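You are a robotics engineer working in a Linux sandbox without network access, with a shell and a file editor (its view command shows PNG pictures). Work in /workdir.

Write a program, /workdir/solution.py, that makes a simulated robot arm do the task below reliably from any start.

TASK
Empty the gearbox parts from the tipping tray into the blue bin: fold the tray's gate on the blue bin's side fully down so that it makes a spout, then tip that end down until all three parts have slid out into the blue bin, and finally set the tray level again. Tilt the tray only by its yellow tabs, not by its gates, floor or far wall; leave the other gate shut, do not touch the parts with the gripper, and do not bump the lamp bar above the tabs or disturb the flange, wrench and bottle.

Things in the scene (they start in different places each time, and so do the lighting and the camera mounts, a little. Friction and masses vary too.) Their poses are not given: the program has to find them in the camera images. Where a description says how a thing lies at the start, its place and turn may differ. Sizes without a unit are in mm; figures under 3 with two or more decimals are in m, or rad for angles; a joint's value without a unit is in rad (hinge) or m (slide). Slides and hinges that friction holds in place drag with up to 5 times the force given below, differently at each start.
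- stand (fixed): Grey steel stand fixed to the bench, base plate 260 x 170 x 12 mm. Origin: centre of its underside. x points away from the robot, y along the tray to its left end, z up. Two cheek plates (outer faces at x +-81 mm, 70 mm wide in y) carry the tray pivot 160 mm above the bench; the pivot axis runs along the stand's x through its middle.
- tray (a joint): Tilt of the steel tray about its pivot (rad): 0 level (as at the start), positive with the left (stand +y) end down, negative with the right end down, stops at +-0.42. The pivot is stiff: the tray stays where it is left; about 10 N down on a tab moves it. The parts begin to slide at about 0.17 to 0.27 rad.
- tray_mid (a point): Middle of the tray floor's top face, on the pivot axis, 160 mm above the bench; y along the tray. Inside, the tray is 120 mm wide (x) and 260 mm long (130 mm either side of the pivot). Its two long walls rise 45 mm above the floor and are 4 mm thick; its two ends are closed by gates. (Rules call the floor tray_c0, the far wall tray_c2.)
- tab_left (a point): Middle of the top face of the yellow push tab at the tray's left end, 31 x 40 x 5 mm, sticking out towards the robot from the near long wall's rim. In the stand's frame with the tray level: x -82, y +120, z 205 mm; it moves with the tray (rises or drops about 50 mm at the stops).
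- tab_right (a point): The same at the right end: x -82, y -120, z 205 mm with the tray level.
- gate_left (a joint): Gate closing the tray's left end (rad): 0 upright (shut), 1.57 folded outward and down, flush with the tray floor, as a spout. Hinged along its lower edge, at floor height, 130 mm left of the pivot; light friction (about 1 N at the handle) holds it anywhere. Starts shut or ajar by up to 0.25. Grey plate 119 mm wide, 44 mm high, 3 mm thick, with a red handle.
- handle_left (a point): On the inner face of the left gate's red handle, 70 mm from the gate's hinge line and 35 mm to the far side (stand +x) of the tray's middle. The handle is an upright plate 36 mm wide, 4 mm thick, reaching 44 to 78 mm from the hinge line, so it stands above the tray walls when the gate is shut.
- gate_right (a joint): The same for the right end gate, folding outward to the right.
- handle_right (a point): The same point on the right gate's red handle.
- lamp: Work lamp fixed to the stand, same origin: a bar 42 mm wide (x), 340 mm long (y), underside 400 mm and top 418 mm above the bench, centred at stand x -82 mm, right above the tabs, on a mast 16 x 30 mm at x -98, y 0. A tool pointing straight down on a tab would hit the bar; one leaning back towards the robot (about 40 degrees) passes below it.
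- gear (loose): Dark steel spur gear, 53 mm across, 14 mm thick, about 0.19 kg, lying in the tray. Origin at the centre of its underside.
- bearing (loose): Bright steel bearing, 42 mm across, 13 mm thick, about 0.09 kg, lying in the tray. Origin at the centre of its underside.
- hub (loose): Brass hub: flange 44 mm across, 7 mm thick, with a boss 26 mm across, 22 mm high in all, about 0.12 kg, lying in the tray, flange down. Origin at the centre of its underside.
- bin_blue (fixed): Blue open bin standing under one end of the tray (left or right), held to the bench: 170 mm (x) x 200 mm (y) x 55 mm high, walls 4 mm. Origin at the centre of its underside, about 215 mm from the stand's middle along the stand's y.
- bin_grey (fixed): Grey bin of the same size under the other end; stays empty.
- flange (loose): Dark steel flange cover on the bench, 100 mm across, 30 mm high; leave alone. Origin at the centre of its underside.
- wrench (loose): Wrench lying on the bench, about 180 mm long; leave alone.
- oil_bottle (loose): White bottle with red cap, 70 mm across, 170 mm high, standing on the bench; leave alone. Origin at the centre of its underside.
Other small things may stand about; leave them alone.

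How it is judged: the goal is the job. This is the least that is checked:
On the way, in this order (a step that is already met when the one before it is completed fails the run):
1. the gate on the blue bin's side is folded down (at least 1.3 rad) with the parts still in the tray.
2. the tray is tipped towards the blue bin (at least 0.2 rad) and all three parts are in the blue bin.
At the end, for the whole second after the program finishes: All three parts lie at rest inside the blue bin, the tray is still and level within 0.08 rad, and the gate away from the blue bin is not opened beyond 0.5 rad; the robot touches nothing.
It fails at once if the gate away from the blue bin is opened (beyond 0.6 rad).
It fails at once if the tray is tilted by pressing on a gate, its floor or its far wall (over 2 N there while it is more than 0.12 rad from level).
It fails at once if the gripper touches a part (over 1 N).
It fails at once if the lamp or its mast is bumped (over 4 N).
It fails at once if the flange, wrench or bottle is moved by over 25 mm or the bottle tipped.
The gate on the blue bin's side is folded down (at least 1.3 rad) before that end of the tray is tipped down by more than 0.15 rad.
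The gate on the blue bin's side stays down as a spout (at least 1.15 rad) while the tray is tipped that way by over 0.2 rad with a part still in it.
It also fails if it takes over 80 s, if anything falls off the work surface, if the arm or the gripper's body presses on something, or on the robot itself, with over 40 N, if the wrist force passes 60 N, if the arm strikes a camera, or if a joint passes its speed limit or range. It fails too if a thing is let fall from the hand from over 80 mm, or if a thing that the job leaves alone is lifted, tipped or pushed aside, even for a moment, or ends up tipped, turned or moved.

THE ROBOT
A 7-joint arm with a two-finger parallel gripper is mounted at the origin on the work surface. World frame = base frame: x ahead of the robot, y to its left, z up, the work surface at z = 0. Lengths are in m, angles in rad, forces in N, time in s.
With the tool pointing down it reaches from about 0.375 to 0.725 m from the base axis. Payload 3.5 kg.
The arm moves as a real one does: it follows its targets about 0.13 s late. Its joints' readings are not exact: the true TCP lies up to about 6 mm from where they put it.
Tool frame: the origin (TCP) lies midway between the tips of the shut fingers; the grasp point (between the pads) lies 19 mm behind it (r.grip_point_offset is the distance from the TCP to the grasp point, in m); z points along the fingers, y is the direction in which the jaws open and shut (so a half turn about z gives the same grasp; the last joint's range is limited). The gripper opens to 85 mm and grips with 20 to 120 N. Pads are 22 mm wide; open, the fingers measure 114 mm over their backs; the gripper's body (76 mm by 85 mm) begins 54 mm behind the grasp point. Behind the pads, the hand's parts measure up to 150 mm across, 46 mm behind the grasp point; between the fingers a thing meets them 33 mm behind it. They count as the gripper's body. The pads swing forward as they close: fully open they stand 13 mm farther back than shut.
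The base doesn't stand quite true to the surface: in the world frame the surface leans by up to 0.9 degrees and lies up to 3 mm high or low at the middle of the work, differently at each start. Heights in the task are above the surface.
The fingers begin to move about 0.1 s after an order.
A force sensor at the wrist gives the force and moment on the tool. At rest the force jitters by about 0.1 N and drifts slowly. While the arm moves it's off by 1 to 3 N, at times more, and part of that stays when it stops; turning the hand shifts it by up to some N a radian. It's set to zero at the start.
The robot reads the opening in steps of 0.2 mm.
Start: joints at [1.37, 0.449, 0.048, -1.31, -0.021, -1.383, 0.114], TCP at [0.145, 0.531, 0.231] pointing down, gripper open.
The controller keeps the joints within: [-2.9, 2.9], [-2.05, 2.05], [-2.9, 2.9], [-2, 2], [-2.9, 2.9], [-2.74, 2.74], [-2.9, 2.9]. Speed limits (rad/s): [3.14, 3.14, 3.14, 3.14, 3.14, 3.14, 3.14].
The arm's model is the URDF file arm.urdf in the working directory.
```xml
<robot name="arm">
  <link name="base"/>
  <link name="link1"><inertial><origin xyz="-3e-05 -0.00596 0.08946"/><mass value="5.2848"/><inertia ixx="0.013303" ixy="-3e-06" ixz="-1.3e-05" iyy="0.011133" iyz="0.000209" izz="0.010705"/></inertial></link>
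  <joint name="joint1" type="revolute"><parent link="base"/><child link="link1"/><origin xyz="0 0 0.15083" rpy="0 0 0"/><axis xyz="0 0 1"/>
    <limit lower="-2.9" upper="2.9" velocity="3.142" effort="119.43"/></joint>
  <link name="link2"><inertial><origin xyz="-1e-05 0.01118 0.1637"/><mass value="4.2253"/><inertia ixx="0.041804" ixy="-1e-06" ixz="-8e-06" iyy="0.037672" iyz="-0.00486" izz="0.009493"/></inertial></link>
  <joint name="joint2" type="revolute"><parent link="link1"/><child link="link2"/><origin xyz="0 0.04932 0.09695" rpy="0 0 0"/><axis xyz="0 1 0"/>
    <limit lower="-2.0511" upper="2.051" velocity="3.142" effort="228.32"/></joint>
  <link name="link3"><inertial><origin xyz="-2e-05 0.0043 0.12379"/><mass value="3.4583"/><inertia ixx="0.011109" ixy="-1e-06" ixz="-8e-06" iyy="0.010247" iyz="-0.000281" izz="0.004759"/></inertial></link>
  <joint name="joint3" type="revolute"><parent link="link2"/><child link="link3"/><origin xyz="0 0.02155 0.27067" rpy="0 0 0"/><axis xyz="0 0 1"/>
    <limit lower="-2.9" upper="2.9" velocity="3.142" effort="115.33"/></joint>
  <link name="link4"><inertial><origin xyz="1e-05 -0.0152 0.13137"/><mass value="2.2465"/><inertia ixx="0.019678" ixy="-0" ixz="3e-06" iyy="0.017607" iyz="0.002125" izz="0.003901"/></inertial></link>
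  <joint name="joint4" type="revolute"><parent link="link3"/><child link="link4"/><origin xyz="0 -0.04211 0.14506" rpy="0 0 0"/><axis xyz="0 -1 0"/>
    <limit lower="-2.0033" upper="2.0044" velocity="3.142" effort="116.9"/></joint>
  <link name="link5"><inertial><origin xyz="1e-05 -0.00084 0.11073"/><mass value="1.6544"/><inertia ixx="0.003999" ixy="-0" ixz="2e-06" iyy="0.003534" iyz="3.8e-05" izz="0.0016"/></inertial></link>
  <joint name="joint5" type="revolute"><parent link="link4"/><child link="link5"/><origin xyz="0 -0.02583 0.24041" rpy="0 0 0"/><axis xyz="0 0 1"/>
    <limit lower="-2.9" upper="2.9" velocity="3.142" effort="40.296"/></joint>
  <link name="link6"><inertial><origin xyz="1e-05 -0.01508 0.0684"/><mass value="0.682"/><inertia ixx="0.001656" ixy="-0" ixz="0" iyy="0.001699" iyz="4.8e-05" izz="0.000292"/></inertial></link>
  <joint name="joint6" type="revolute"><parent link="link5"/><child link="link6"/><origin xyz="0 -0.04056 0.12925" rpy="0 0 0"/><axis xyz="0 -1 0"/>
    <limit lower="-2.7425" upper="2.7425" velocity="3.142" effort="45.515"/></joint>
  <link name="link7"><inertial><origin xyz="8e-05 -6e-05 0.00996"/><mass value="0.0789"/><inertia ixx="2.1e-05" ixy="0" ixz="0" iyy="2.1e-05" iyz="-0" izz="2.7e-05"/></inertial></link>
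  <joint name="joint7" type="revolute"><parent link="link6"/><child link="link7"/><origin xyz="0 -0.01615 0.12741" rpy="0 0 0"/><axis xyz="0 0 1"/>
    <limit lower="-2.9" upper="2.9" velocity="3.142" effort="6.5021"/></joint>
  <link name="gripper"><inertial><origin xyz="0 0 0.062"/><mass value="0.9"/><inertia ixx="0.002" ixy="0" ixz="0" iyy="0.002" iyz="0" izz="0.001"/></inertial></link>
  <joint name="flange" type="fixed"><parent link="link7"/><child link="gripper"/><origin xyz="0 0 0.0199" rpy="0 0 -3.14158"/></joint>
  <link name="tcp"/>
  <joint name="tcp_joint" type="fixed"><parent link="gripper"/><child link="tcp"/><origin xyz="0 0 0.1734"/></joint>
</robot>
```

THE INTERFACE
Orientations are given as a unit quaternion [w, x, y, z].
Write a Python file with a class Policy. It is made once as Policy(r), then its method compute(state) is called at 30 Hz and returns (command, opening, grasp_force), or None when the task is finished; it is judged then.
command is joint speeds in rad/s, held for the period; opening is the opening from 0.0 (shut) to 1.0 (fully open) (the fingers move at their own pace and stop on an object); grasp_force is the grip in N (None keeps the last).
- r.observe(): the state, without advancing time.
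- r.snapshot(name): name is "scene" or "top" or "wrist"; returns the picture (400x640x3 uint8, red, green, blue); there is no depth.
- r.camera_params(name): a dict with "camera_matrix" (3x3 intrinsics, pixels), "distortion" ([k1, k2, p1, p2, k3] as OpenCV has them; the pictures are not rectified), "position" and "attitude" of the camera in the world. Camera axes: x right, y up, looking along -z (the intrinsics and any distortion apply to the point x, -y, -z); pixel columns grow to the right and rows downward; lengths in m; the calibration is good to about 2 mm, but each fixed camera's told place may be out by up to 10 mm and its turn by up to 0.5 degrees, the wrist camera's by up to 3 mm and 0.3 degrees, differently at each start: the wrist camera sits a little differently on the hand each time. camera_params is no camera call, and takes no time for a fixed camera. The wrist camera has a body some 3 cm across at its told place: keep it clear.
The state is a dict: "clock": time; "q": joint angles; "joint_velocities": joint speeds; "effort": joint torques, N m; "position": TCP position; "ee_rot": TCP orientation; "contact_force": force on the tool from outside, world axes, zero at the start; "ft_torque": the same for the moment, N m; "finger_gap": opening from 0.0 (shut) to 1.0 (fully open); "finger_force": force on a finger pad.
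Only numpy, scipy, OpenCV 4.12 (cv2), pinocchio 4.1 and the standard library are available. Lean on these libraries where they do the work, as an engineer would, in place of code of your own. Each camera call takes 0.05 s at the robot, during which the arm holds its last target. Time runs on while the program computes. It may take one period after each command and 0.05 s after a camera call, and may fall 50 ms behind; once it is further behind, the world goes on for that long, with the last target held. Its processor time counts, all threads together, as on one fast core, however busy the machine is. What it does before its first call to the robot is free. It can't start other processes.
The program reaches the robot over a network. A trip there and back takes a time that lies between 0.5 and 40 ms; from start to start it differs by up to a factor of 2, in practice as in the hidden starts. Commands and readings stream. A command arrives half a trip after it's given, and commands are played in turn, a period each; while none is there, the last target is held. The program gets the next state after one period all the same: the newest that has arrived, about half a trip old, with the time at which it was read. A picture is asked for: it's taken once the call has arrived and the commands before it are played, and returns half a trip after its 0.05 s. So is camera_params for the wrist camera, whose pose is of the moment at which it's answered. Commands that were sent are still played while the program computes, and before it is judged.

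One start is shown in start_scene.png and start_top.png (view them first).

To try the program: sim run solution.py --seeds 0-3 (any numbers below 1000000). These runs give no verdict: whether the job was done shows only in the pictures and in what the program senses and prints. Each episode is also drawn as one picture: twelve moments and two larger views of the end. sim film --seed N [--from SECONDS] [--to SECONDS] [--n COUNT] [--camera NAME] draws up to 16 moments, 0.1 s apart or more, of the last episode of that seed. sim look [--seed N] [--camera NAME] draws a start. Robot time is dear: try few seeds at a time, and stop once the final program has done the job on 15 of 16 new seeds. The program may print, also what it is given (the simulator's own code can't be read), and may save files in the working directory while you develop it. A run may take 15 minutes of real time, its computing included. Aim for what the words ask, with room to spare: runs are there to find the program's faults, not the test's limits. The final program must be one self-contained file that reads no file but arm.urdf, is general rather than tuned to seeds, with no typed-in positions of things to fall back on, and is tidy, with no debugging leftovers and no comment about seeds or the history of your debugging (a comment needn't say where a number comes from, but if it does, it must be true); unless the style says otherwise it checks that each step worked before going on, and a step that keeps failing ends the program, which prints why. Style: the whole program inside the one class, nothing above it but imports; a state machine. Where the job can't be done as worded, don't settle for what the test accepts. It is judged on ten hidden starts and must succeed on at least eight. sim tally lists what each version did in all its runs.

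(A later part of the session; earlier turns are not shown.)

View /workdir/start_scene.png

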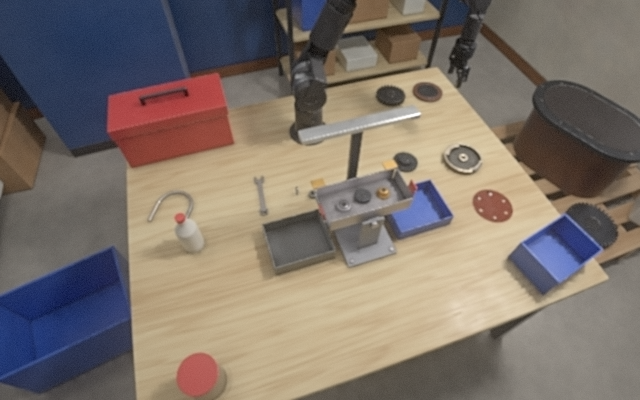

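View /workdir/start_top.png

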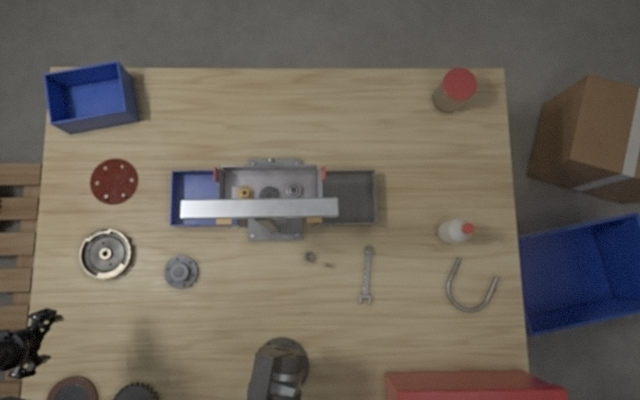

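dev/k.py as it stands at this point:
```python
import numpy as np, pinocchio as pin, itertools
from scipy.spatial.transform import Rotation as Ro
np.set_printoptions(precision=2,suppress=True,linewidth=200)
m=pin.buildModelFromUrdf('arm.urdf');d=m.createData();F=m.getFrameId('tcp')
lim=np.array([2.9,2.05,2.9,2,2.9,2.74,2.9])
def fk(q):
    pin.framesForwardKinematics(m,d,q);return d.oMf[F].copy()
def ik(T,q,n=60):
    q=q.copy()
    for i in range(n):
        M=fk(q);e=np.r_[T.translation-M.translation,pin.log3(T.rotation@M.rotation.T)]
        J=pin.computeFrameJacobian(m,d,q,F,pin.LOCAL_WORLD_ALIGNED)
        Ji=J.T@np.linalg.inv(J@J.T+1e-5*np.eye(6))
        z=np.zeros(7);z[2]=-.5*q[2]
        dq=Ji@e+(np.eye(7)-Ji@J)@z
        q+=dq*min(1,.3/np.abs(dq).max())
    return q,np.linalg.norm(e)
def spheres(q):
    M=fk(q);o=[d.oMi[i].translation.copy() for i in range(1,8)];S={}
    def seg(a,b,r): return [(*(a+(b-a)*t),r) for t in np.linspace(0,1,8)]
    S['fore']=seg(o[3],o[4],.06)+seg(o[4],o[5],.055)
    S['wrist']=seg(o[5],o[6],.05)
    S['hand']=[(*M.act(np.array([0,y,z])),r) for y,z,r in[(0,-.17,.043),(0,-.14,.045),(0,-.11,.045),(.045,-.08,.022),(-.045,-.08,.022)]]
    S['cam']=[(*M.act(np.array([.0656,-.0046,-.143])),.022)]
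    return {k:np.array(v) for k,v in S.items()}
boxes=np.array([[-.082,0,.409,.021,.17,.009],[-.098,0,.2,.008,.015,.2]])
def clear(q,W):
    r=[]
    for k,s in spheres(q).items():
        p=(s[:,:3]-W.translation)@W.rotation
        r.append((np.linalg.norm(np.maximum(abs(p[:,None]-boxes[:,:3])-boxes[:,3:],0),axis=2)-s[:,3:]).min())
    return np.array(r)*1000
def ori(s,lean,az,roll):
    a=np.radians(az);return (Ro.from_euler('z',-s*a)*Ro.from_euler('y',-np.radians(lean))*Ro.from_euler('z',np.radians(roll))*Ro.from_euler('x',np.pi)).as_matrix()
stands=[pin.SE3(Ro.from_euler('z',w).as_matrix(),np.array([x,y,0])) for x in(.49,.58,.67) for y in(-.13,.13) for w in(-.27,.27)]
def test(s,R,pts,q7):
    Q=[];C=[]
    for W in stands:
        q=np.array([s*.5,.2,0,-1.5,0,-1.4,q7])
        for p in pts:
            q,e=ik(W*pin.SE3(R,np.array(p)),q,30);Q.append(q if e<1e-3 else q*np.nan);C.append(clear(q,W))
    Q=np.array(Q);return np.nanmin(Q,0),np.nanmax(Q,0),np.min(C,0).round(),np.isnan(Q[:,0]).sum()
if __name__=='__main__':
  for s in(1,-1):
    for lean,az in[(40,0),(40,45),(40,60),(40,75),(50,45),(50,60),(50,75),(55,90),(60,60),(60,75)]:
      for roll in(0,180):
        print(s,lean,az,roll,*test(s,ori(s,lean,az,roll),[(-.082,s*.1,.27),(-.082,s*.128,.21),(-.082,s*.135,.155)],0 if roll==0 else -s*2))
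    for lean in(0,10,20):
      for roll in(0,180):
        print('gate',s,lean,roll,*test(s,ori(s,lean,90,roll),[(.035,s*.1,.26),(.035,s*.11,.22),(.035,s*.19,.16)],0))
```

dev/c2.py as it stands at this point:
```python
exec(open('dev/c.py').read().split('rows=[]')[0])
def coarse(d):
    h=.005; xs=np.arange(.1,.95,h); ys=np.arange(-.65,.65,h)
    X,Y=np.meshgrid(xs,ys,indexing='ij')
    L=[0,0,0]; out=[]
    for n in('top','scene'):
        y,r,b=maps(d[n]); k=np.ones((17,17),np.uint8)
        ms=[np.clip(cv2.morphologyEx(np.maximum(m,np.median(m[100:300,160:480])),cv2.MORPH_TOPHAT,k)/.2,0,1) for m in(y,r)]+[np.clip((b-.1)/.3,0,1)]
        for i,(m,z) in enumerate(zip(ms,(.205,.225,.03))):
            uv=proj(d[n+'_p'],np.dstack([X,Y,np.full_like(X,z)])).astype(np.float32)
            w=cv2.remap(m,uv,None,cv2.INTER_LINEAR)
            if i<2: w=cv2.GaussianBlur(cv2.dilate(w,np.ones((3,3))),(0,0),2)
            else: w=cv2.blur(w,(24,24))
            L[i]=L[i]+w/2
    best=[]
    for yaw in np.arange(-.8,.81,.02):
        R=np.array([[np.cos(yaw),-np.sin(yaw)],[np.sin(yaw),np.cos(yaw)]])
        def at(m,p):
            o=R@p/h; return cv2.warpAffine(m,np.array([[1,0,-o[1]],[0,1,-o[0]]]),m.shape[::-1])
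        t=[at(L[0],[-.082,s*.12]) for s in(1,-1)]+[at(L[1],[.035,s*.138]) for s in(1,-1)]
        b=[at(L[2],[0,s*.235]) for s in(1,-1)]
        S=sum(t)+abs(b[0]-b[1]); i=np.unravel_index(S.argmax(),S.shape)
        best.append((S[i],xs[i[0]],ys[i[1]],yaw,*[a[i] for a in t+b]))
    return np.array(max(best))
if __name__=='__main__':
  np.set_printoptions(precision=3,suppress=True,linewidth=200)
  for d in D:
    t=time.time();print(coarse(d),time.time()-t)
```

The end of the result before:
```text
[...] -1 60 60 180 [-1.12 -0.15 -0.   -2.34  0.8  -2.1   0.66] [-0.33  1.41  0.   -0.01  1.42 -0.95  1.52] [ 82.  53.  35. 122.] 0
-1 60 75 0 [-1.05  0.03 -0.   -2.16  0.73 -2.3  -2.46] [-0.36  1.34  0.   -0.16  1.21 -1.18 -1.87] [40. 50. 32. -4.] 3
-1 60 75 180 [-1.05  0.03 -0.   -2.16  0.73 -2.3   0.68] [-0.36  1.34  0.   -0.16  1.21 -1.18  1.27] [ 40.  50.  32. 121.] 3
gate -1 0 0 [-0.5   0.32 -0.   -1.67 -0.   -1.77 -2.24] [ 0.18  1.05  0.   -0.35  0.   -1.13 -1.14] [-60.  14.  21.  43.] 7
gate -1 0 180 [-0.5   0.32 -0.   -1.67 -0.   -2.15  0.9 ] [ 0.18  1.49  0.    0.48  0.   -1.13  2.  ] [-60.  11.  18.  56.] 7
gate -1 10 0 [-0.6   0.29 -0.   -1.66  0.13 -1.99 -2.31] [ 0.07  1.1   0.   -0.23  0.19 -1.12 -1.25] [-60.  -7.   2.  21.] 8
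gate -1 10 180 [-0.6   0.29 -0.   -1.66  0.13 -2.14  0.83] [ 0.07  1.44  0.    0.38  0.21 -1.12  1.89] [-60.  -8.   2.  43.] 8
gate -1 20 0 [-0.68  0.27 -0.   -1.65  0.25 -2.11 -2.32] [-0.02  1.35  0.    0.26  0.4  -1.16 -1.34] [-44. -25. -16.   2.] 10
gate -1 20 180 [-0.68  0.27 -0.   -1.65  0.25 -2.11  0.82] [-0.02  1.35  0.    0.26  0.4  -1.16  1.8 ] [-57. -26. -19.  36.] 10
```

```bash
cd /workdir; cat > dev/k2.py <<'E'
exec(open('dev/k.py').read().split("if __name__")[0])
def ik(T,q,sw,n=25):
    q=q.copy()
    for i in range(n):
        M=fk(q);e=np.r_[T.translation-M.translation,pin.log3(T.rotation@M.rotation.T),sw-q[2]]
        if abs(e).max()<1e-4: break
        J=np.vstack([pin.computeFrameJacobian(m,d,q,F,pin.LOCAL_WORLD_ALIGNED),np.eye(7)[2]])
        dq=np.linalg.solve(J.T@J+1e-5*np.eye(7),J.T@e)
        q+=dq*min(1,.4/np.abs(dq).max())
    return q,np.linalg.norm(e)
def best(W,s,pts,cands):
    out=[]
    for lean,az,roll in cands:
      R=ori(s,lean,az,roll)
      for sw in(-.8,-.4,0,.4,.8):
        q=np.array([s*.5,.3,0,-1.5,0,-1.4,-s*1.2]);c=1e9;j=1e9
        for p in pts:
            q,e=ik(W*pin.SE3(R,np.array(p)),q,sw)
            if e>1e-3: c=-999;break
            c=min(c,clear(q,W).min());j=min(j,(lim-abs(q)).min(),-q[3]-.35)
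        out.append((round(min(c/40,j/.12),2),round(c),round(j,2),lean,az,sw))
    return [float(v) for v in max(out)]
for x in(.49,.53,.58,.62,.67):
  for y,w in((-.12,-.25),(-.1,.1),(0,0),(.1,-.15),(.12,.25)):
    W=pin.SE3(Ro.from_euler('z',w).as_matrix(),np.array([x,y,0]))
    for s in(1,-1):
        tc=[(l,a,180) for l in(30,40,50,60) for a in(0,20,40,60,75,90,105)]
        print(x,y,w,s,'tip',best(W,s,[(-.082,s*.128,.225),(-.082,s*.135,.15)],tc),'lev',best(W,s,[(-.082,s*.1,.27),(-.082,s*.128,.2)],tc),
          'gate',best(W,s,[(.035,s*.1,.24),(.035,s*.16,.21),(.035,s*.19,.16)],[(0,90,180),(10,180,270),(20,180,270),(10,90,180)]),best(W,s,[(.035,s*.1,.24),(.035,s*.16,.21),(.035,s*.19,.16)],[(l,a,180) for l in(45,55,65) for a in(0,15,30,45,60)]))
E
time python3 dev/k2.py
```

```text
0.49 -0.12 -0.25 1 tip [2.16, 86.0, 0.66, 60.0, 90.0, -0.8] lev [0.87, 35.0, 0.19, 60.0, 60.0, -0.8] gate [1.17, 47.0, 0.8, 10.0, 90.0, -0.4] [1.59, 64.0, 0.33, 65.0, 60.0, -0.4]
0.49 -0.12 -0.25 -1 tip [2.16, 86.0, 0.56, 60.0, 90.0, 0.4] lev [1.11, 46.0, 0.13, 60.0, 40.0, -0.8] gate [1.02, 41.0, 0.75, 10.0, 90.0, 0.0] [1.59, 63.0, 0.5, 65.0, 60.0, 0.0]
0.49 -0.1 0.1 1 tip [2.11, 85.0, 0.43, 60.0, 105.0, -0.8] lev [0.85, 34.0, 0.23, 60.0, 90.0, -0.8] gate [1.91, 76.0, 0.69, 10.0, 180.0, -0.8] [0.74, 35.0, 0.09, 55.0, 60.0, -0.8]
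0.49 -0.1 0.1 -1 tip [2.18, 87.0, 0.43, 60.0, 40.0, -0.4] lev [1.41, 57.0, 0.21, 60.0, 20.0, -0.8] gate [0.93, 37.0, 0.8, 0.0, 90.0, 0.0] [1.59, 63.0, 0.67, 65.0, 60.0, 0.8]
0.49 0 0 1 tip [2.16, 86.0, 0.61, 60.0, 90.0, -0.8] lev [0.87, 35.0, 0.15, 60.0, 60.0, -0.8] gate [1.17, 47.0, 0.78, 10.0, 90.0, -0.8] [1.59, 63.0, 0.36, 65.0, 60.0, -0.8]
0.49 0 0 -1 tip [2.16, 86.0, 0.53, 60.0, 90.0, 0.4] lev [1.01, 46.0, 0.12, 60.0, 40.0, -0.8] gate [1.07, 43.0, 0.8, 10.0, 90.0, -0.4] [1.59, 63.0, 0.47, 65.0, 60.0, 0.0]
0.49 0.1 -0.15 1 tip [2.18, 87.0, 0.34, 60.0, 40.0, -0.8] lev [1.16, 46.0, 0.31, 60.0, 40.0, -0.8] gate [0.71, 28.0, 0.71, 0.0, 90.0, 0.4] [1.59, 63.0, 0.66, 65.0, 60.0, 0.0]
0.49 0.1 -0.15 -1 tip [2.11, 85.0, 0.39, 60.0, 105.0, 0.0] lev [0.85, 34.0, 0.37, 60.0, 90.0, -0.8] gate [1.18, 47.0, 0.61, 10.0, 180.0, 0.0] [1.59, 64.0, 0.19, 65.0, 60.0, -0.4]
0.49 0.12 0.25 1 tip [2.16, 86.0, 0.63, 60.0, 90.0, -0.8] lev [0.87, 35.0, 0.17, 60.0, 60.0, -0.8] gate [1.17, 47.0, 0.8, 10.0, 90.0, -0.4] [1.59, 63.0, 0.38, 65.0, 60.0, -0.8]
0.49 0.12 0.25 -1 tip [2.16, 86.0, 0.58, 60.0, 90.0, 0.4] lev [1.16, 46.0, 0.16, 60.0, 40.0, -0.8] gate [1.01, 41.0, 0.76, 0.0, 90.0, -0.4] [1.59, 63.0, 0.52, 65.0, 60.0, 0.0]
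0.53 -0.12 -0.25 1 tip [2.16, 86.0, 0.8, 60.0, 90.0, -0.8] lev [0.87, 35.0, 0.29, 60.0, 60.0, -0.8] gate [1.17, 47.0, 0.63, 10.0, 90.0, -0.4] [1.59, 64.0, 0.46, 65.0, 60.0, -0.4]
0.53 -0.12 -0.25 -1 tip [2.16, 86.0, 0.65, 60.0, 90.0, 0.4] lev [1.16, 46.0, 0.18, 60.0, 40.0, -0.8] gate [0.88, 35.0, 0.77, 10.0, 90.0, 0.4] [1.59, 63.0, 0.58, 65.0, 60.0, 0.0]
0.53 -0.1 0.1 1 tip [2.16, 86.0, 0.33, 60.0, 90.0, -0.8] lev [0.85, 34.0, 0.33, 60.0, 90.0, -0.8] gate [1.78, 71.0, 0.52, 10.0, 180.0, -0.8] [1.0, 63.0, 0.12, 65.0, 60.0, -0.8]
0.53 -0.1 0.1 -1 tip [2.18, 87.0, 0.5, 60.0, 40.0, -0.4] lev [1.41, 57.0, 0.27, 60.0, 20.0, -0.8] gate [0.69, 28.0, 0.63, 0.0, 90.0, 0.0] [1.59, 63.0, 0.56, 65.0, 60.0, 0.8]
0.53 0 0 1 tip [2.16, 86.0, 0.72, 60.0, 90.0, -0.8] lev [0.87, 35.0, 0.23, 60.0, 60.0, -0.8] gate [1.17, 47.0, 0.8, 10.0, 90.0, 0.0] [1.59, 63.0, 0.46, 65.0, 60.0, -0.8]
0.53 0 0 -1 tip [2.16, 86.0, 0.65, 60.0, 90.0, 0.4] lev [1.16, 46.0, 0.19, 60.0, 40.0, -0.8] gate [0.92, 37.0, 0.76, 10.0, 90.0, 0.0] [1.59, 63.0, 0.58, 65.0, 60.0, 0.0]
0.53 0.1 -0.15 1 tip [2.18, 87.0, 0.41, 60.0, 40.0, -0.8] lev [1.16, 46.0, 0.38, 60.0, 40.0, -0.8] gate [0.57, 23.0, 0.71, 0.0, 90.0, 0.4] [1.59, 63.0, 0.49, 65.0, 60.0, 0.0]
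0.53 0.1 -0.15 -1 tip [2.16, 86.0, 0.32, 60.0, 90.0, 0.0] lev [0.85, 34.0, 0.47, 60.0, 90.0, -0.8] gate [1.17, 47.0, 0.49, 10.0, 90.0, 0.4] [1.59, 64.0, 0.29, 65.0, 60.0, -0.4]
0.53 0.12 0.25 1 tip [2.16, 86.0, 0.72, 60.0, 90.0, -0.8] lev [0.87, 35.0, 0.22, 60.0, 60.0, -0.8] gate [1.17, 47.0, 0.77, 10.0, 90.0, 0.0] [1.59, 63.0, 0.46, 65.0, 60.0, -0.8]
0.53 0.12 0.25 -1 tip [2.16, 86.0, 0.73, 60.0, 90.0, 0.4] lev [1.16, 46.0, 0.25, 60.0, 40.0, -0.8] gate [0.86, 34.0, 0.77, 0.0, 90.0, 0.0] [1.59, 64.0, 0.48, 65.0, 60.0, 0.8]
0.58 -0.12 -0.25 1 tip [2.16, 86.0, 0.8, 60.0, 90.0, 0.0] lev [0.88, 35.0, 0.44, 60.0, 60.0, -0.8] gate [1.17, 47.0, 0.28, 10.0, 90.0, -0.8] [1.59, 64.0, 0.63, 65.0, 60.0, -0.4]
0.58 -0.12 -0.25 -1 tip [2.16, 86.0, 0.77, 60.0, 90.0, 0.4] lev [1.16, 46.0, 0.25, 60.0, 40.0, -0.8] gate [0.67, 27.0, 0.63, 10.0, 90.0, 0.4] [1.59, 63.0, 0.7, 65.0, 60.0, 0.0]
0.58 -0.1 0.1 1 tip [2.16, 86.0, 0.47, 60.0, 90.0, -0.8] lev [0.85, 34.0, 0.47, 60.0, 90.0, -0.8] gate [1.36, 54.0, 0.25, 10.0, 180.0, -0.8] [1.59, 63.0, 0.26, 65.0, 60.0, -0.8]
0.58 -0.1 0.1 -1 tip [2.2, 88.0, 0.34, 60.0, 20.0, -0.8] lev [1.41, 57.0, 0.35, 60.0, 20.0, -0.8] gate [0.33, 13.0, 0.49, 0.0, 90.0, 0.4] [1.59, 63.0, 0.33, 65.0, 60.0, 0.8]
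0.58 0 0 1 tip [2.16, 86.0, 0.79, 60.0, 90.0, -0.4] lev [0.87, 35.0, 0.34, 60.0, 60.0, -0.8] gate [1.17, 47.0, 0.48, 10.0, 90.0, -0.4] [1.59, 64.0, 0.53, 65.0, 60.0, -0.4]
0.58 0 0 -1 tip [2.18, 87.0, 0.27, 60.0, 40.0, -0.8] lev [1.16, 46.0, 0.28, 60.0, 40.0, -0.8] gate [0.71, 28.0, 0.62, 0.0, 90.0, 0.0] [1.59, 63.0, 0.72, 65.0, 60.0, 0.0]
0.58 0.1 -0.15 1 tip [2.18, 87.0, 0.51, 60.0, 40.0, -0.8] lev [1.16, 46.0, 0.48, 60.0, 40.0, -0.8] gate [0.25, 10.0, 0.45, 0.0, 90.0, 0.4] [1.59, 63.0, 0.29, 65.0, 60.0, 0.4]
0.58 0.1 -0.15 -1 tip [2.16, 86.0, 0.46, 60.0, 90.0, 0.0] lev [0.87, 35.0, 0.18, 60.0, 60.0, -0.8] gate [1.17, 47.0, 0.57, 10.0, 90.0, 0.8] [1.59, 63.0, 0.42, 65.0, 60.0, -0.4]
0.58 0.12 0.25 1 tip [2.16, 86.0, 0.79, 60.0, 90.0, -0.8] lev [0.87, 35.0, 0.31, 60.0, 60.0, -0.8] gate [1.17, 47.0, 0.46, 10.0, 90.0, -0.4] [1.59, 63.0, 0.58, 65.0, 60.0, -0.8]
0.58 0.12 0.25 -1 tip [2.18, 87.0, 0.35, 60.0, 40.0, -0.8] lev [1.16, 46.0, 0.37, 60.0, 40.0, -0.8] gate [0.58, 23.0, 0.64, 0.0, 90.0, 0.4] [1.59, 64.0, 0.65, 65.0, 60.0, 0.8]
0.62 -0.12 -0.25 1 tip [2.16, 86.0, 0.67, 60.0, 90.0, 0.4] lev [1.16, 46.0, 0.21, 60.0, 40.0, -0.8] gate [0.54, 22.0, 0.16, 10.0, 90.0, 0.0] [1.59, 63.0, 0.7, 65.0, 60.0, 0.0]
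0.62 -0.12 -0.25 -1 tip [2.18, 87.0, 0.3, 60.0, 40.0, -0.8] lev [1.16, 46.0, 0.32, 60.0, 40.0, -0.8] gate [0.44, 17.0, 0.48, 0.0, 90.0, 0.4] [1.59, 63.0, 0.72, 65.0, 60.0, 0.4]
0.62 -0.1 0.1 1 tip [2.16, 86.0, 0.59, 60.0, 90.0, -0.8] lev [0.85, 34.0, 0.6, 60.0, 90.0, -0.8] gate [1.17, 47.0, 0.67, 10.0, 90.0, 0.4] [1.59, 63.0, 0.38, 65.0, 60.0, -0.8]
0.62 -0.1 0.1 -1 tip [2.2, 88.0, 0.41, 60.0, 20.0, -0.8] lev [1.41, 57.0, 0.43, 60.0, 20.0, -0.8] gate [-0.13, -5.0, 0.18, 0.0, 90.0, 0.4] [1.12, 45.0, 0.52, 65.0, 45.0, 0.4]
0.62 0 0 1 tip [2.16, 86.0, 0.78, 60.0, 90.0, 0.0] lev [0.87, 35.0, 0.44, 60.0, 60.0, -0.8] gate [1.17, 47.0, 0.16, 10.0, 90.0, -0.8] [1.59, 64.0, 0.66, 65.0, 60.0, -0.4]
0.62 0 0 -1 tip [2.18, 87.0, 0.35, 60.0, 40.0, -0.8] lev [1.16, 46.0, 0.37, 60.0, 40.0, -0.8] gate [0.44, 18.0, 0.52, 0.0, 90.0, 0.4] [1.59, 64.0, 0.67, 65.0, 60.0, 0.8]
0.62 0.1 -0.15 1 tip [2.18, 87.0, 0.6, 60.0, 40.0, -0.8] lev [1.41, 57.0, 0.21, 60.0, 20.0, -0.8] gate [-0.24, -10.0, 0.11, 0.0, 90.0, 0.4] [1.13, 45.0, 0.65, 65.0, 45.0, 0.4]
0.62 0.1 -0.15 -1 tip [2.16, 86.0, 0.65, 60.0, 90.0, -0.4] lev [0.87, 35.0, 0.28, 60.0, 60.0, -0.8] gate [1.1, 44.0, 0.73, 10.0, 90.0, 0.8] [1.59, 63.0, 0.59, 65.0, 60.0, -0.8]
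0.62 0.12 0.25 1 tip [2.16, 86.0, 0.77, 60.0, 90.0, 0.0] lev [0.87, 35.0, 0.39, 60.0, 60.0, -0.8] gate [1.17, 47.0, 0.25, 10.0, 90.0, -0.4] [1.59, 63.0, 0.69, 65.0, 60.0, -0.8]
0.62 0.12 0.25 -1 tip [2.18, 87.0, 0.46, 60.0, 40.0, -0.8] lev [1.41, 57.0, 0.19, 60.0, 20.0, -0.8] gate [0.25, 10.0, 0.4, 0.0, 90.0, 0.4] [1.59, 64.0, 0.63, 65.0, 60.0, 0.8]
0.67 -0.12 -0.25 1 tip [2.18, 87.0, 0.35, 60.0, 40.0, -0.8] lev [1.16, 46.0, 0.36, 60.0, 40.0, -0.8] gate [-24.98, -999.0, 1000000000.0, 20.0, 180.0, 0.8] [1.59, 63.0, 0.56, 65.0, 60.0, 0.8]
0.67 -0.12 -0.25 -1 tip [2.18, 87.0, 0.4, 60.0, 40.0, -0.8] lev [1.37, 57.0, 0.16, 60.0, 20.0, -0.8] gate [-0.05, -2.0, 0.05, 0.0, 90.0, 0.4] [1.59, 63.0, 0.72, 65.0, 60.0, 0.8]
0.67 -0.1 0.1 1 tip [2.16, 86.0, 0.76, 60.0, 90.0, -0.8] lev [0.87, 35.0, 0.21, 60.0, 60.0, -0.8] gate [1.17, 47.0, 0.36, 10.0, 90.0, 0.4] [1.59, 63.0, 0.56, 65.0, 60.0, -0.8]
0.67 -0.1 0.1 -1 tip [2.2, 88.0, 0.52, 60.0, 20.0, -0.8] lev [1.41, 57.0, 0.53, 60.0, 20.0, -0.8] gate [-24.98, -999.0, 1000000000.0, 20.0, 180.0, 0.8] [1.11, 45.0, 0.19, 65.0, 45.0, 0.0]
0.67 0 0 1 tip [2.16, 86.0, 0.65, 60.0, 90.0, 0.4] lev [1.16, 46.0, 0.22, 60.0, 40.0, -0.8] gate [-0.03, -1.0, 0.1, 0.0, 90.0, 0.4] [1.59, 64.0, 0.57, 65.0, 60.0, -0.4]
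0.67 0 0 -1 tip [2.18, 87.0, 0.47, 60.0, 40.0, -0.8] lev [1.41, 57.0, 0.22, 60.0, 20.0, -0.8] gate [-0.09, -3.0, 0.1, 0.0, 90.0, 0.4] [1.59, 64.0, 0.6, 65.0, 60.0, 0.8]
0.67 0.1 -0.15 1 tip [2.2, 88.0, 0.33, 60.0, 20.0, -0.8] lev [1.41, 57.0, 0.33, 60.0, 20.0, -0.8] gate [-24.98, -999.0, 1000000000.0, 20.0, 180.0, 0.8] [1.13, 45.0, 0.46, 65.0, 45.0, 0.8]
0.67 0.1 -0.15 -1 tip [2.16, 86.0, 0.79, 60.0, 90.0, -0.4] lev [1.16, 46.0, 0.14, 60.0, 40.0, -0.8] gate [0.89, 36.0, 0.49, 10.0, 90.0, 0.8] [1.59, 63.0, 0.74, 65.0, 60.0, -0.8]
0.67 0.12 0.25 1 tip [2.16, 86.0, 0.77, 60.0, 90.0, 0.4] lev [1.09, 46.0, 0.13, 60.0, 40.0, -0.8] gate [0.13, 5.0, 0.17, 10.0, 90.0, 0.8] [1.59, 64.0, 0.7, 65.0, 60.0, -0.4]
0.67 0.12 0.25 -1 tip [2.2, 88.0, 0.3, 60.0, 20.0, -0.8] lev [1.41, 57.0, 0.32, 60.0, 20.0, -0.8] gate [-24.98, -999.0, 1000000000.0, 20.0, 180.0, 0.8] [1.59, 64.0, 0.35, 65.0, 60.0, 0.8]

real	0m25.540s
user	0m26.084s
sys	0m0.065s
```

```bash
cd /workdir; cat > dev/base.py <<'E'
import cv2
import numpy as np
import pinocchio as pin
from scipy.optimize import least_squares
from scipy.spatial.transform import Rotation


class Policy:
    DT = 1 / 30
    Q_MAX = np.array([2.9, 2.05, 2.9, 2.0, 2.9, 2.4, 2.9])
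    LAMP = np.array([[-0.082, 0, 0.409, 0.021, 0.170, 0.009],
                     [-0.098, 0, 0.200, 0.008, 0.015, 0.200]])
    TRAY_SPACE = np.array([[0, 0, 0.14, 0.10, 0.17, 0.145]])
    CLUTTER_TOP = 0.20

    def __init__(self, r):
        self.r = r
        cv2.setNumThreads(1)
        self.model = pin.buildModelFromUrdf("arm.urdf")
        self.data = self.model.createData()
        self.tcp = self.model.getFrameId("tcp")
        self.rng = np.random.default_rng(0)
        self.q = None
        self.steps = None
        self.build_body()

    def build_body(self):
        balls = []
        for joint, radius, count in ((3, .06, 3), (4, .055, 7), (5, .05, 4), (6, .045, 5)):
            end = self.model.jointPlacements[joint + 1].translation
            balls += [(joint, *(end * t), radius) for t in np.linspace(0, 1, count)]
        hand = [(0, 0, -0.17, 0.043), (0, 0, -0.14, 0.045), (0, 0, -0.11, 0.045),
                (0, 0.045, -0.075, 0.028), (0, -0.045, -0.075, 0.028), (0, 0, -0.06, 0.03), (0, 0, -0.015, 0.02),
                (0.066, -0.005, -0.143, 0.024)]
        mount = self.model.frames[self.tcp].placement
        balls += [(7, *mount.act(np.array(b[:3], float)), b[3]) for b in hand]
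        balls = np.array(balls)
        self.ball_joint = balls[:, 0].astype(int)
        self.ball_centre = np.c_[balls[:, 1:4], np.ones(len(balls))]
        self.ball_radius = balls[:, 4]

    def fk(self, q):
        pin.framesForwardKinematics(self.model, self.data, q)
        return self.data.oMf[self.tcp].copy()

    def ik(self, pose, q, swivel):
        q = q.copy()
        for _ in range(25):
            now = self.fk(q)
            error = np.concatenate([pose.translation - now.translation,
                                    pin.log3(pose.rotation @ now.rotation.T), [swivel - q[2]]])
            if abs(error).max() < 2e-5:
                return q
            jac = np.vstack([pin.computeFrameJacobian(self.model, self.data, q, self.tcp,
                                                      pin.LOCAL_WORLD_ALIGNED), np.eye(7)[2]])
            step = np.linalg.solve(jac.T @ jac + 1e-6 * np.eye(7), jac.T @ error)
            q += step * min(1, 0.4 / abs(step).max())
        return None

    def balls(self, q):
        pin.forwardKinematics(self.model, self.data, q)
        frames = np.array([m.homogeneous for m in self.data.oMi])
        return np.einsum("nij,nj->ni", frames[self.ball_joint, :3], self.ball_centre)

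    def clearance(self, q, in_transit):
        world = self.balls(q)
        local = (world - self.stand.translation) @ self.stand.rotation
        boxes = np.vstack([self.LAMP, self.TRAY_SPACE]) if in_transit else self.LAMP
        outside = np.maximum(abs(local[:, None] - boxes[:, :3]) - boxes[:, 3:], 0)
        gap = np.linalg.norm(outside, axis=2).min(1)
        if in_transit:
            gap = np.minimum(gap, world[:, 2] - self.CLUTTER_TOP)
        return (gap - self.ball_radius).min()

    @staticmethod
    def attitude(side, lean, heading, roll=0):
        angles = [-side * heading, -lean, 180 + side * roll]
        return Rotation.from_euler("ZYZ", angles, degrees=True).as_matrix() @ np.diag([1., -1, -1])

    def move(self, goal):
        start = self.q.copy()
        span = abs(goal - start).max()
        n = int(max(span * 1.875 / 1.4, np.sqrt(span * 5.8 / 3), .2) / self.DT) + 1
        for t in np.arange(1, n + 1) / n:
            yield start + (goal - start) * t ** 3 * (10 - 15 * t + 6 * t * t)

    def hold(self, s):
        for _ in range(round(s / self.DT)):
            yield self.q

    def free(self, a, b, need):
        n = int(abs(b - a).max() / 0.04) + 2
        return all(self.clearance(a + (b - a) * t, True) > need for t in self.rng.permutation(np.linspace(0, 1, n)))

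    def travel(self, goal):
        need = min(0.05, self.clearance(self.q, True) - .005, self.clearance(goal, True) - .005)
        if not self.free(self.q, goal, need):
            vias = (self.q + goal) / 2 + self.rng.normal(size=(1500, 7)) * self.rng.uniform(.1, .8, (1500, 1))
            vias = vias[(abs(vias) < self.Q_MAX - .05).all(1)]
            cost = np.linalg.norm(vias - self.q, axis=1) + np.linalg.norm(vias - goal, axis=1)
            via = next(v for v in vias[np.argsort(cost)] if self.free(self.q, v, need) and self.free(v, goal, need))
            print('via', via.round(2))
            yield from self.move(via)
        yield from self.move(goal)

    def compute(self, state):
        self.s = state
        if self.q is None:
            self.q = np.array(state['q']); self.steps = self.run()
        target = next(self.steps, None)
        if target is None: return None
        v = (target - self.q) / self.DT
        self.q = target.copy()
        return v, 0.0, 60
E
cat > dev/mk1.py <<'E'
src=open('dev/base.py').read()
c=open('dev/c.py').read(); c2=open('dev/c2.py').read()
src+='''
    def run(self):
        import pickle
        d={}
        for n in('top','scene'): d[n]=self.r.snapshot(n); d[n+'_p']=self.r.camera_params(n)
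        c=coarse(d); print(c.round(3)); d['c']=c; d['views']=[]
        self.stand=pin.SE3(Ro.from_euler('z',c[3]).as_matrix(),np.array([c[1],c[2],0]))
        cam=pin.SE3(np.array([[0,.9659,.2588],[1,0,0],[0,.2588,-.9659]]),np.array([.0656,-.0046,-.143]))
        for s,lean,az in((1,35,60),(1,20,100),(-1,35,60),(-1,50,75)):
            R=self.attitude(s,lean,az); back=R@cam.rotation[:,2]
            best=None
            for dist in(.30,.34,.38):
              for sw in(-.8,-.4,0,.4,.8):
                p=np.array([-.02,s*.10,.2])+back*dist-R@cam.translation
                q=self.ik(self.stand*pin.SE3(R,p),np.array([s*.5,.3,0,-1.5,0,-1.4,-s*1.2]),sw)
                if q is None: continue
                m=min(self.clearance(q,True)/.04,(self.Q_MAX-abs(q)).min()/.12,1)-dist-.05*abs(sw)
                if best is None or m>best[0]: best=(m,q,dist)
            print(s,lean,az,best)
            if best is None or best[0]<0: continue
            yield from self.travel(best[1]); yield from self.hold(.5)
            v={'st':self.s,'q':self.q}
            for n in('wrist','top','scene'): v[n]=self.r.snapshot(n); v[n+'_p']=self.r.camera_params(n)
            print(self.s['clock'],(self.s['q']-self.q).round(4),self.s['contact_force'].round(1))
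            d['views'].append(v)
        pickle.dump(d,open('/workdir/data/look_%.0f_%.0f.pkl'%(c[1]*1e3,c[2]*1e3),'wb'))
Ro=Rotation
'''+c[c.index('def proj'):c.index('rows=[]')]+c2[c2.index('def coarse'):c2.index('if __name')]
open('dev/e1.py','w').write(src)
E
python3 dev/mk1.py; sim run dev/e1.py --seeds 0-1; ls data pics
```

```text
seed 0: ran (10.94 s, 0.12 s of it while the program computed)
  peaks (forces smoothed over 0.04 s; joint_speed as a share of its limit): {'wrist_N': 1.39, 'joint_speed': 0.44}
  printed:
    [ 3.275  0.51   0.005 -0.22   0.561  0.713  0.673  0.331  0.     0.997]
    1 35 60 (0.62, array([ 8.81998463e-01,  5.80905381e-01, -1.18200513e-10, -9.80748256e-01,
           -5.31842351e-01, -1.89762531e+00, -1.08458458e+00]), 0.38)
    2.3583 [ 0.0045 -0.0025 -0.0023  0.0001 -0.0035 -0.0023 -0.0012] [-4.3 -2.3 -5. ]
    1 20 100 (np.float64(0.2923279573260444), array([ 5.27546826e-01,  8.61909153e-01,  4.44193547e-09, -3.32414151e-01,
           -2.60975212e-01, -2.21295840e+00, -7.77653741e-01]), 0.34)
    4.1667 [ 0.0031 -0.0025 -0.003   0.0001 -0.0037 -0.0025 -0.0001] [ 0.6 -1.1 -3. ]
    -1 35 60 (0.62, array([-8.50894057e-01,  9.05734995e-02,  2.19252446e-11, -1.48552389e+00,
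            6.07978458e-01, -1.62790819e+00,  1.47974782e+00]), 0.38)
    via [-0.08  0.51 -0.12 -0.67  0.1  -1.87  0.33]
    7.9083 [ 0.0034 -0.0024 -0.0004  0.0001 -0.0043 -0.0011 -0.0007] [ -5.5 -13.5  -4.6]
    -1 50 75 (0.6599999999999999, array([-9.37471915e-01,  4.19138304e-01,  2.13569275e-09, -1.37142223e+00,
            7.76083488e-01, -1.76081589e+00,  1.10269250e+00]), 0.34)
    9.4583 [ 0.0028 -0.0029 -0.0026 -0.0001 -0.0035 -0.0025 -0.0014] [ -3.3 -13.   -6.2]
seed 1: ran (10.72 s, 0.41 s of it while the program computed)
  peaks (forces smoothed over 0.04 s; joint_speed as a share of its limit): {'wrist_N': 1.88, 'joint_speed': 0.45}
  printed:
    [3.637 0.57  0.125 0.18  0.629 0.555 0.888 0.573 0.    0.992]
    1 35 60 (0.62, array([ 1.06694227e+00,  5.12573157e-01,  5.39792890e-10, -1.09470452e+00,
           -5.75696126e-01, -1.74552104e+00, -1.24858612e+00]), 0.38)
    2.5917 [-0.0001 -0.0024 -0.0024  0.0023 -0.0035 -0.002  -0.0014] [0.3 7.5 1.1]
    1 20 100 (np.float64(-0.2974831038144419), array([ 7.07601376e-01,  8.32670832e-01,  4.13623658e-10, -4.87701397e-01,
           -2.96198128e-01, -2.03406296e+00, -9.73402928e-01]), 0.3)
    -1 35 60 (0.62, array([-4.99434014e-01,  4.07650226e-01,  3.53196723e-10, -1.08072692e+00,
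            6.10971645e-01, -1.72759556e+00,  1.49022440e+00]), 0.38)
    via [ 0.35  0.38  0.21 -0.61 -0.5  -0.55  0.66]
    7.7083 [-0.0028 -0.0026 -0.002   0.0027 -0.0041 -0.0008 -0.0009] [-7.3  6.7  1.3]
    -1 50 75 (0.6599999999999999, array([-5.62410489e-01,  7.42689297e-01,  5.63001966e-10, -8.41111325e-01,
            8.09456997e-01, -1.92385560e+00,  1.23734010e+00]), 0.34)
    9.2333 [-0.0029 -0.0028 -0.0027  0.0023 -0.0036 -0.0021 -0.0016] [-8.   4.2  1.3]
seed 0 drawn, picture: /workdir/pics/film_10_0.png
seed 1 drawn, picture: /workdir/pics/film_10_1.png
2 run
data:
cap_1799216948718701830.pkl
cap_1799216948985173891.pkl
cap_1799216949006336570.pkl
cap_1799216950019499856.pkl
cap_1799216955367950023.pkl
cap_1799216955528962873.pkl
cap_1799216955806034069.pkl
cap_1799216956937996190.pkl
look_510_5.pkl
look_570_125.pkl

pics:
a.png
film_10_0.png
film_10_1.png
look_1.png
look_2.png
look_3.png
w.png
```

```bash
cd /workdir; cat > dev/v2.py <<'E'
import sys;sys.path.insert(0,'dev')
from e1 import *
import pickle,glob
P=Policy(None)
V=[v for f in sorted(glob.glob('data/look*')) for v in pickle.load(open(f,'rb'))['views']]
ims=[v['wrist'] for v in V]+[V[0]['wrist']*0]
cv2.imwrite('pics/w.png',np.vstack([np.hstack(ims[i:i+2]) for i in(0,2,4,6)])[...,::-1])
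rows=[]
for v in (V[1],V[3],V[6]):
    row=[]
    for n in('top','scene'):
        im=cv2.resize((255*(v[n]/255)**.6).astype(np.uint8),None,fx=1.5,fy=1.5,interpolation=cv2.INTER_CUBIC);p=v[n+'_p']
        B=P.balls(v['st']['q']);uv=proj(p,B)*1.5
        z=-((B-p['position'])@Ro.from_quat(p['attitude'],scalar_first=True).as_matrix())[:,2]
        for u,r in zip(uv,P.ball_radius*p['camera_matrix'][0,0]/z*1.5): cv2.circle(im,tuple(u.astype(int)),int(r),(0,255,0),1)
        row.append(im)
    rows.append(np.hstack(row))
cv2.imwrite('pics/a.png',np.vstack(rows)[...,::-1])
E
python3 dev/v2.py
```

View /workdir/pics/w.png

View /workdir/pics/a.png

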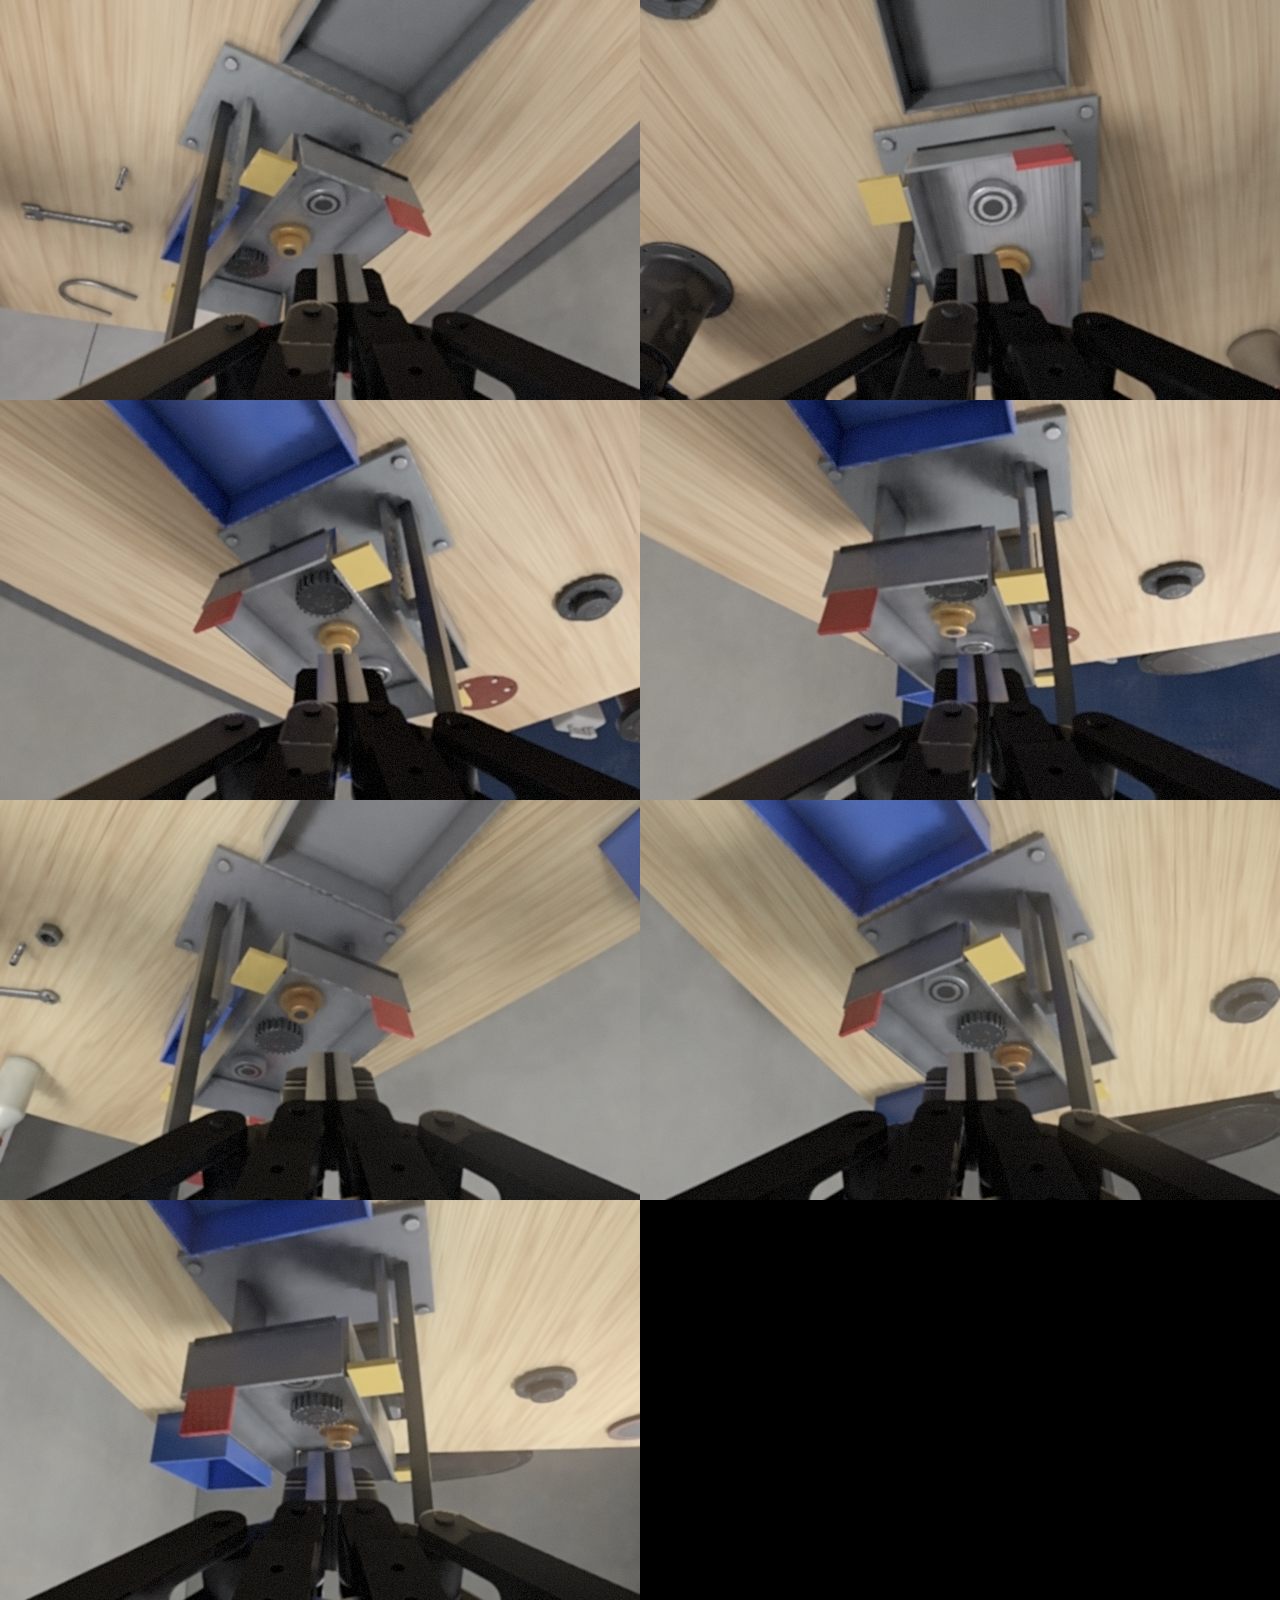

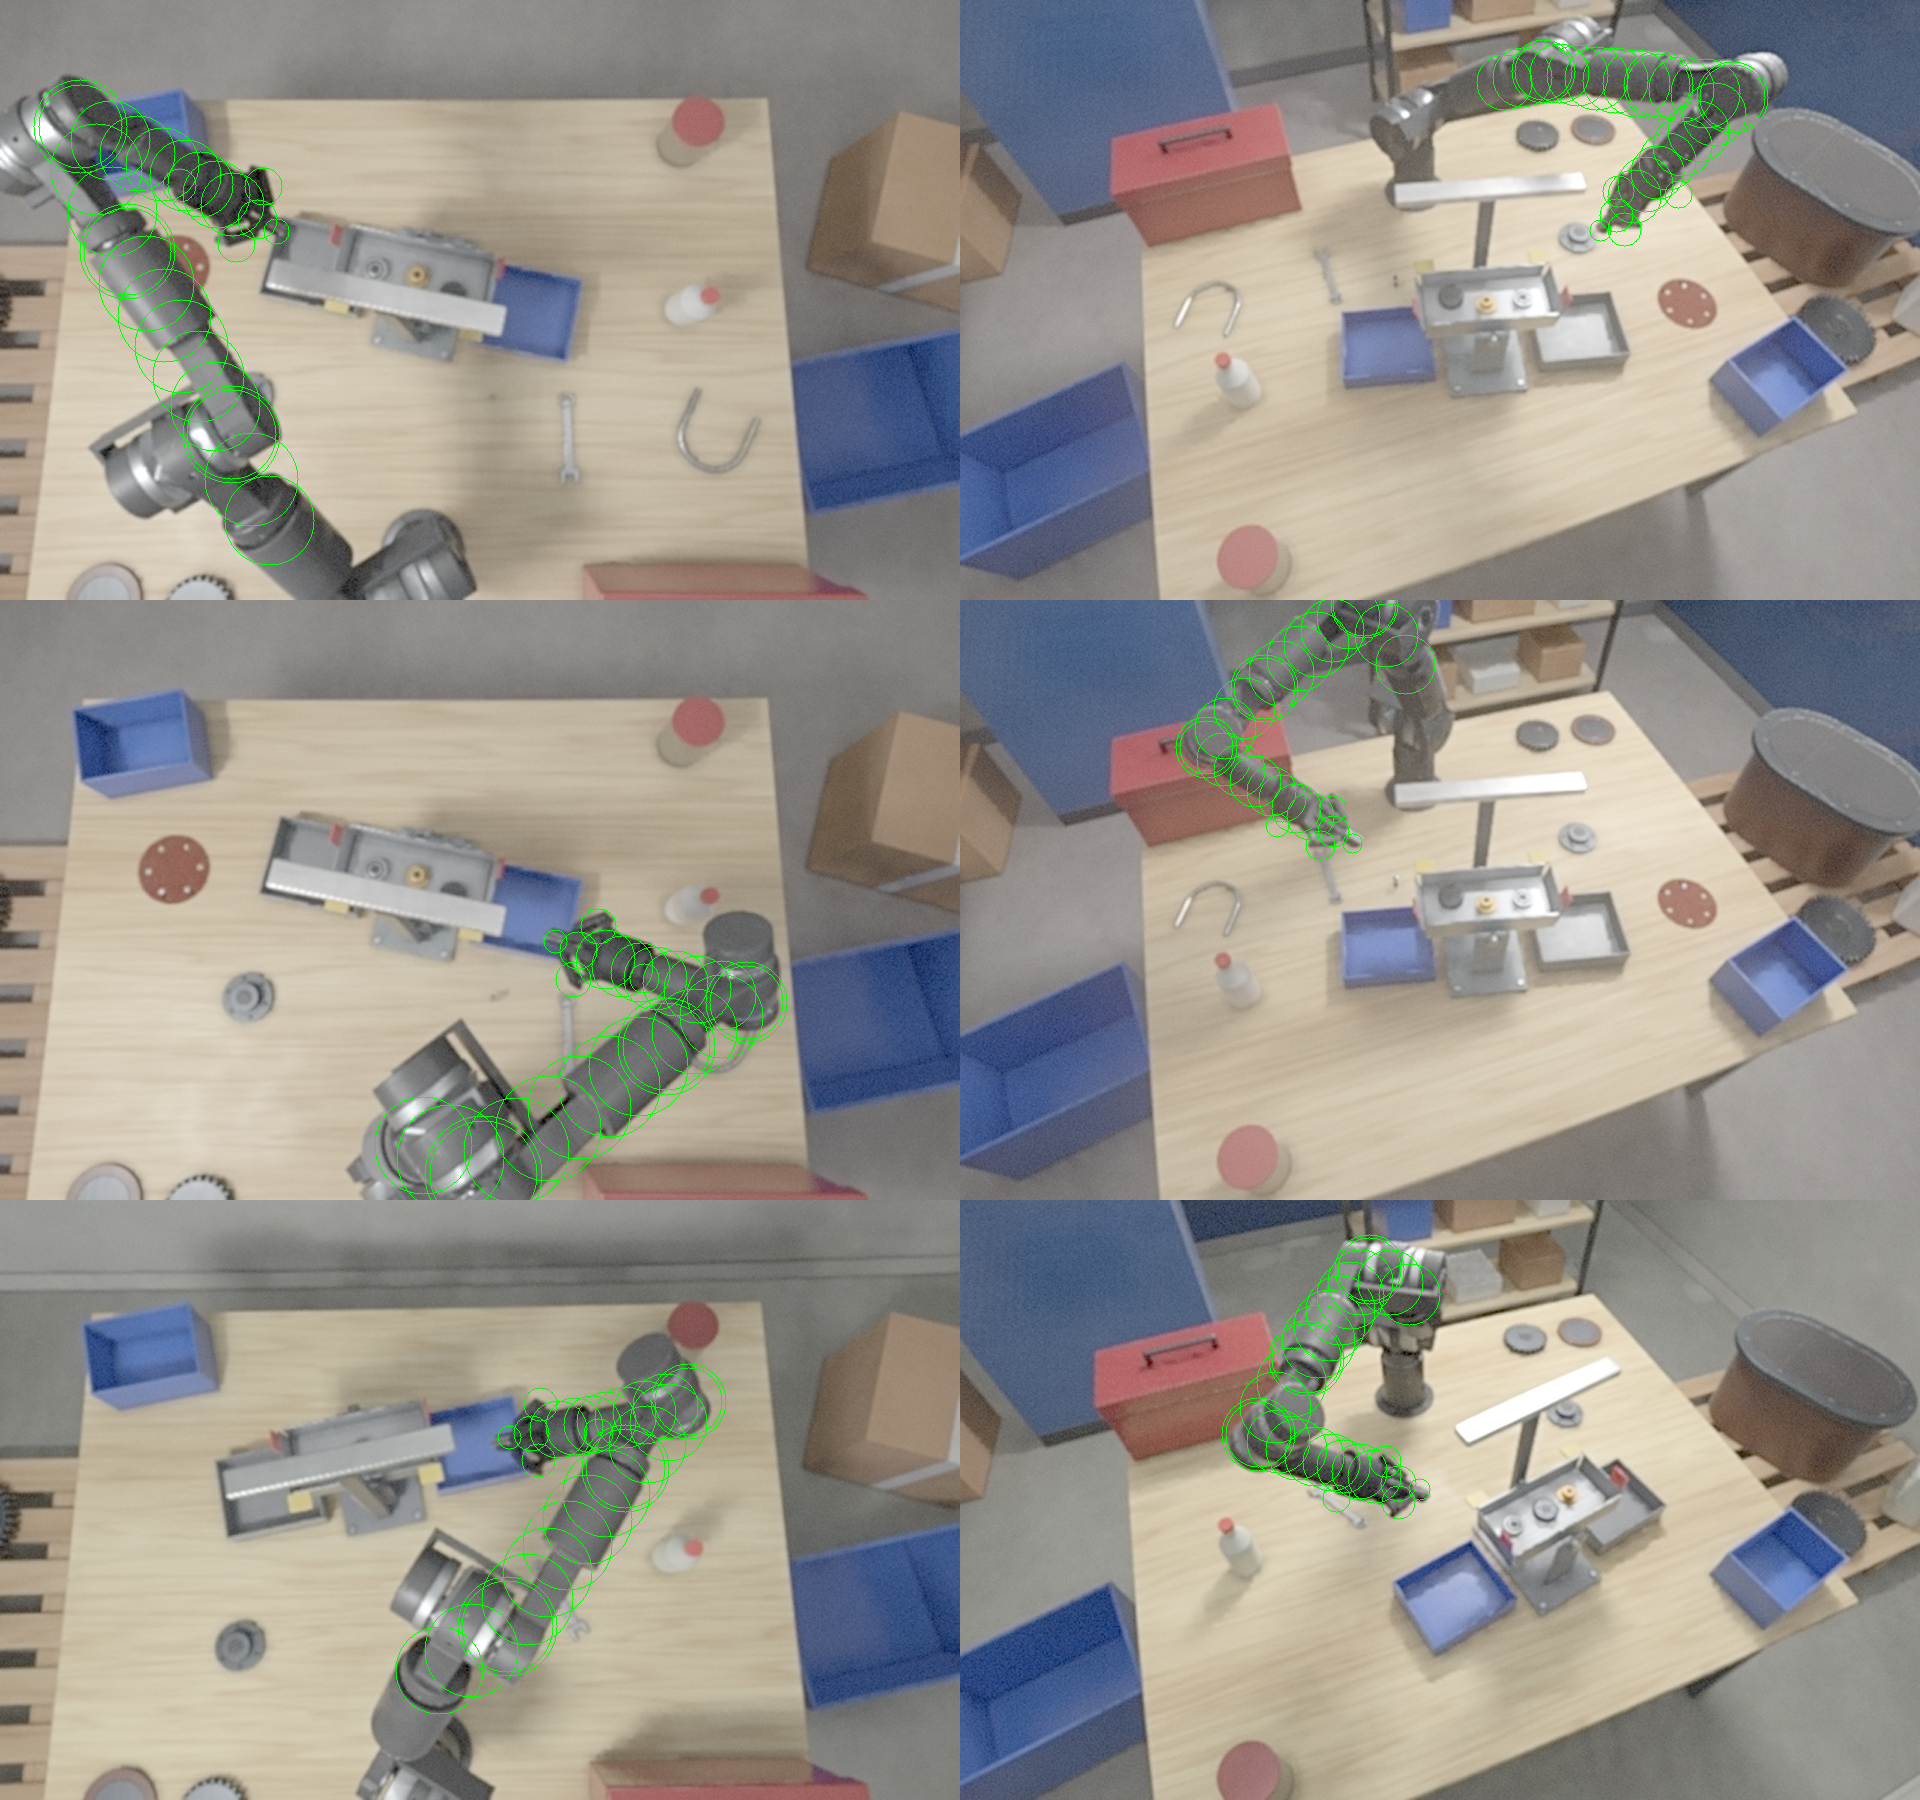

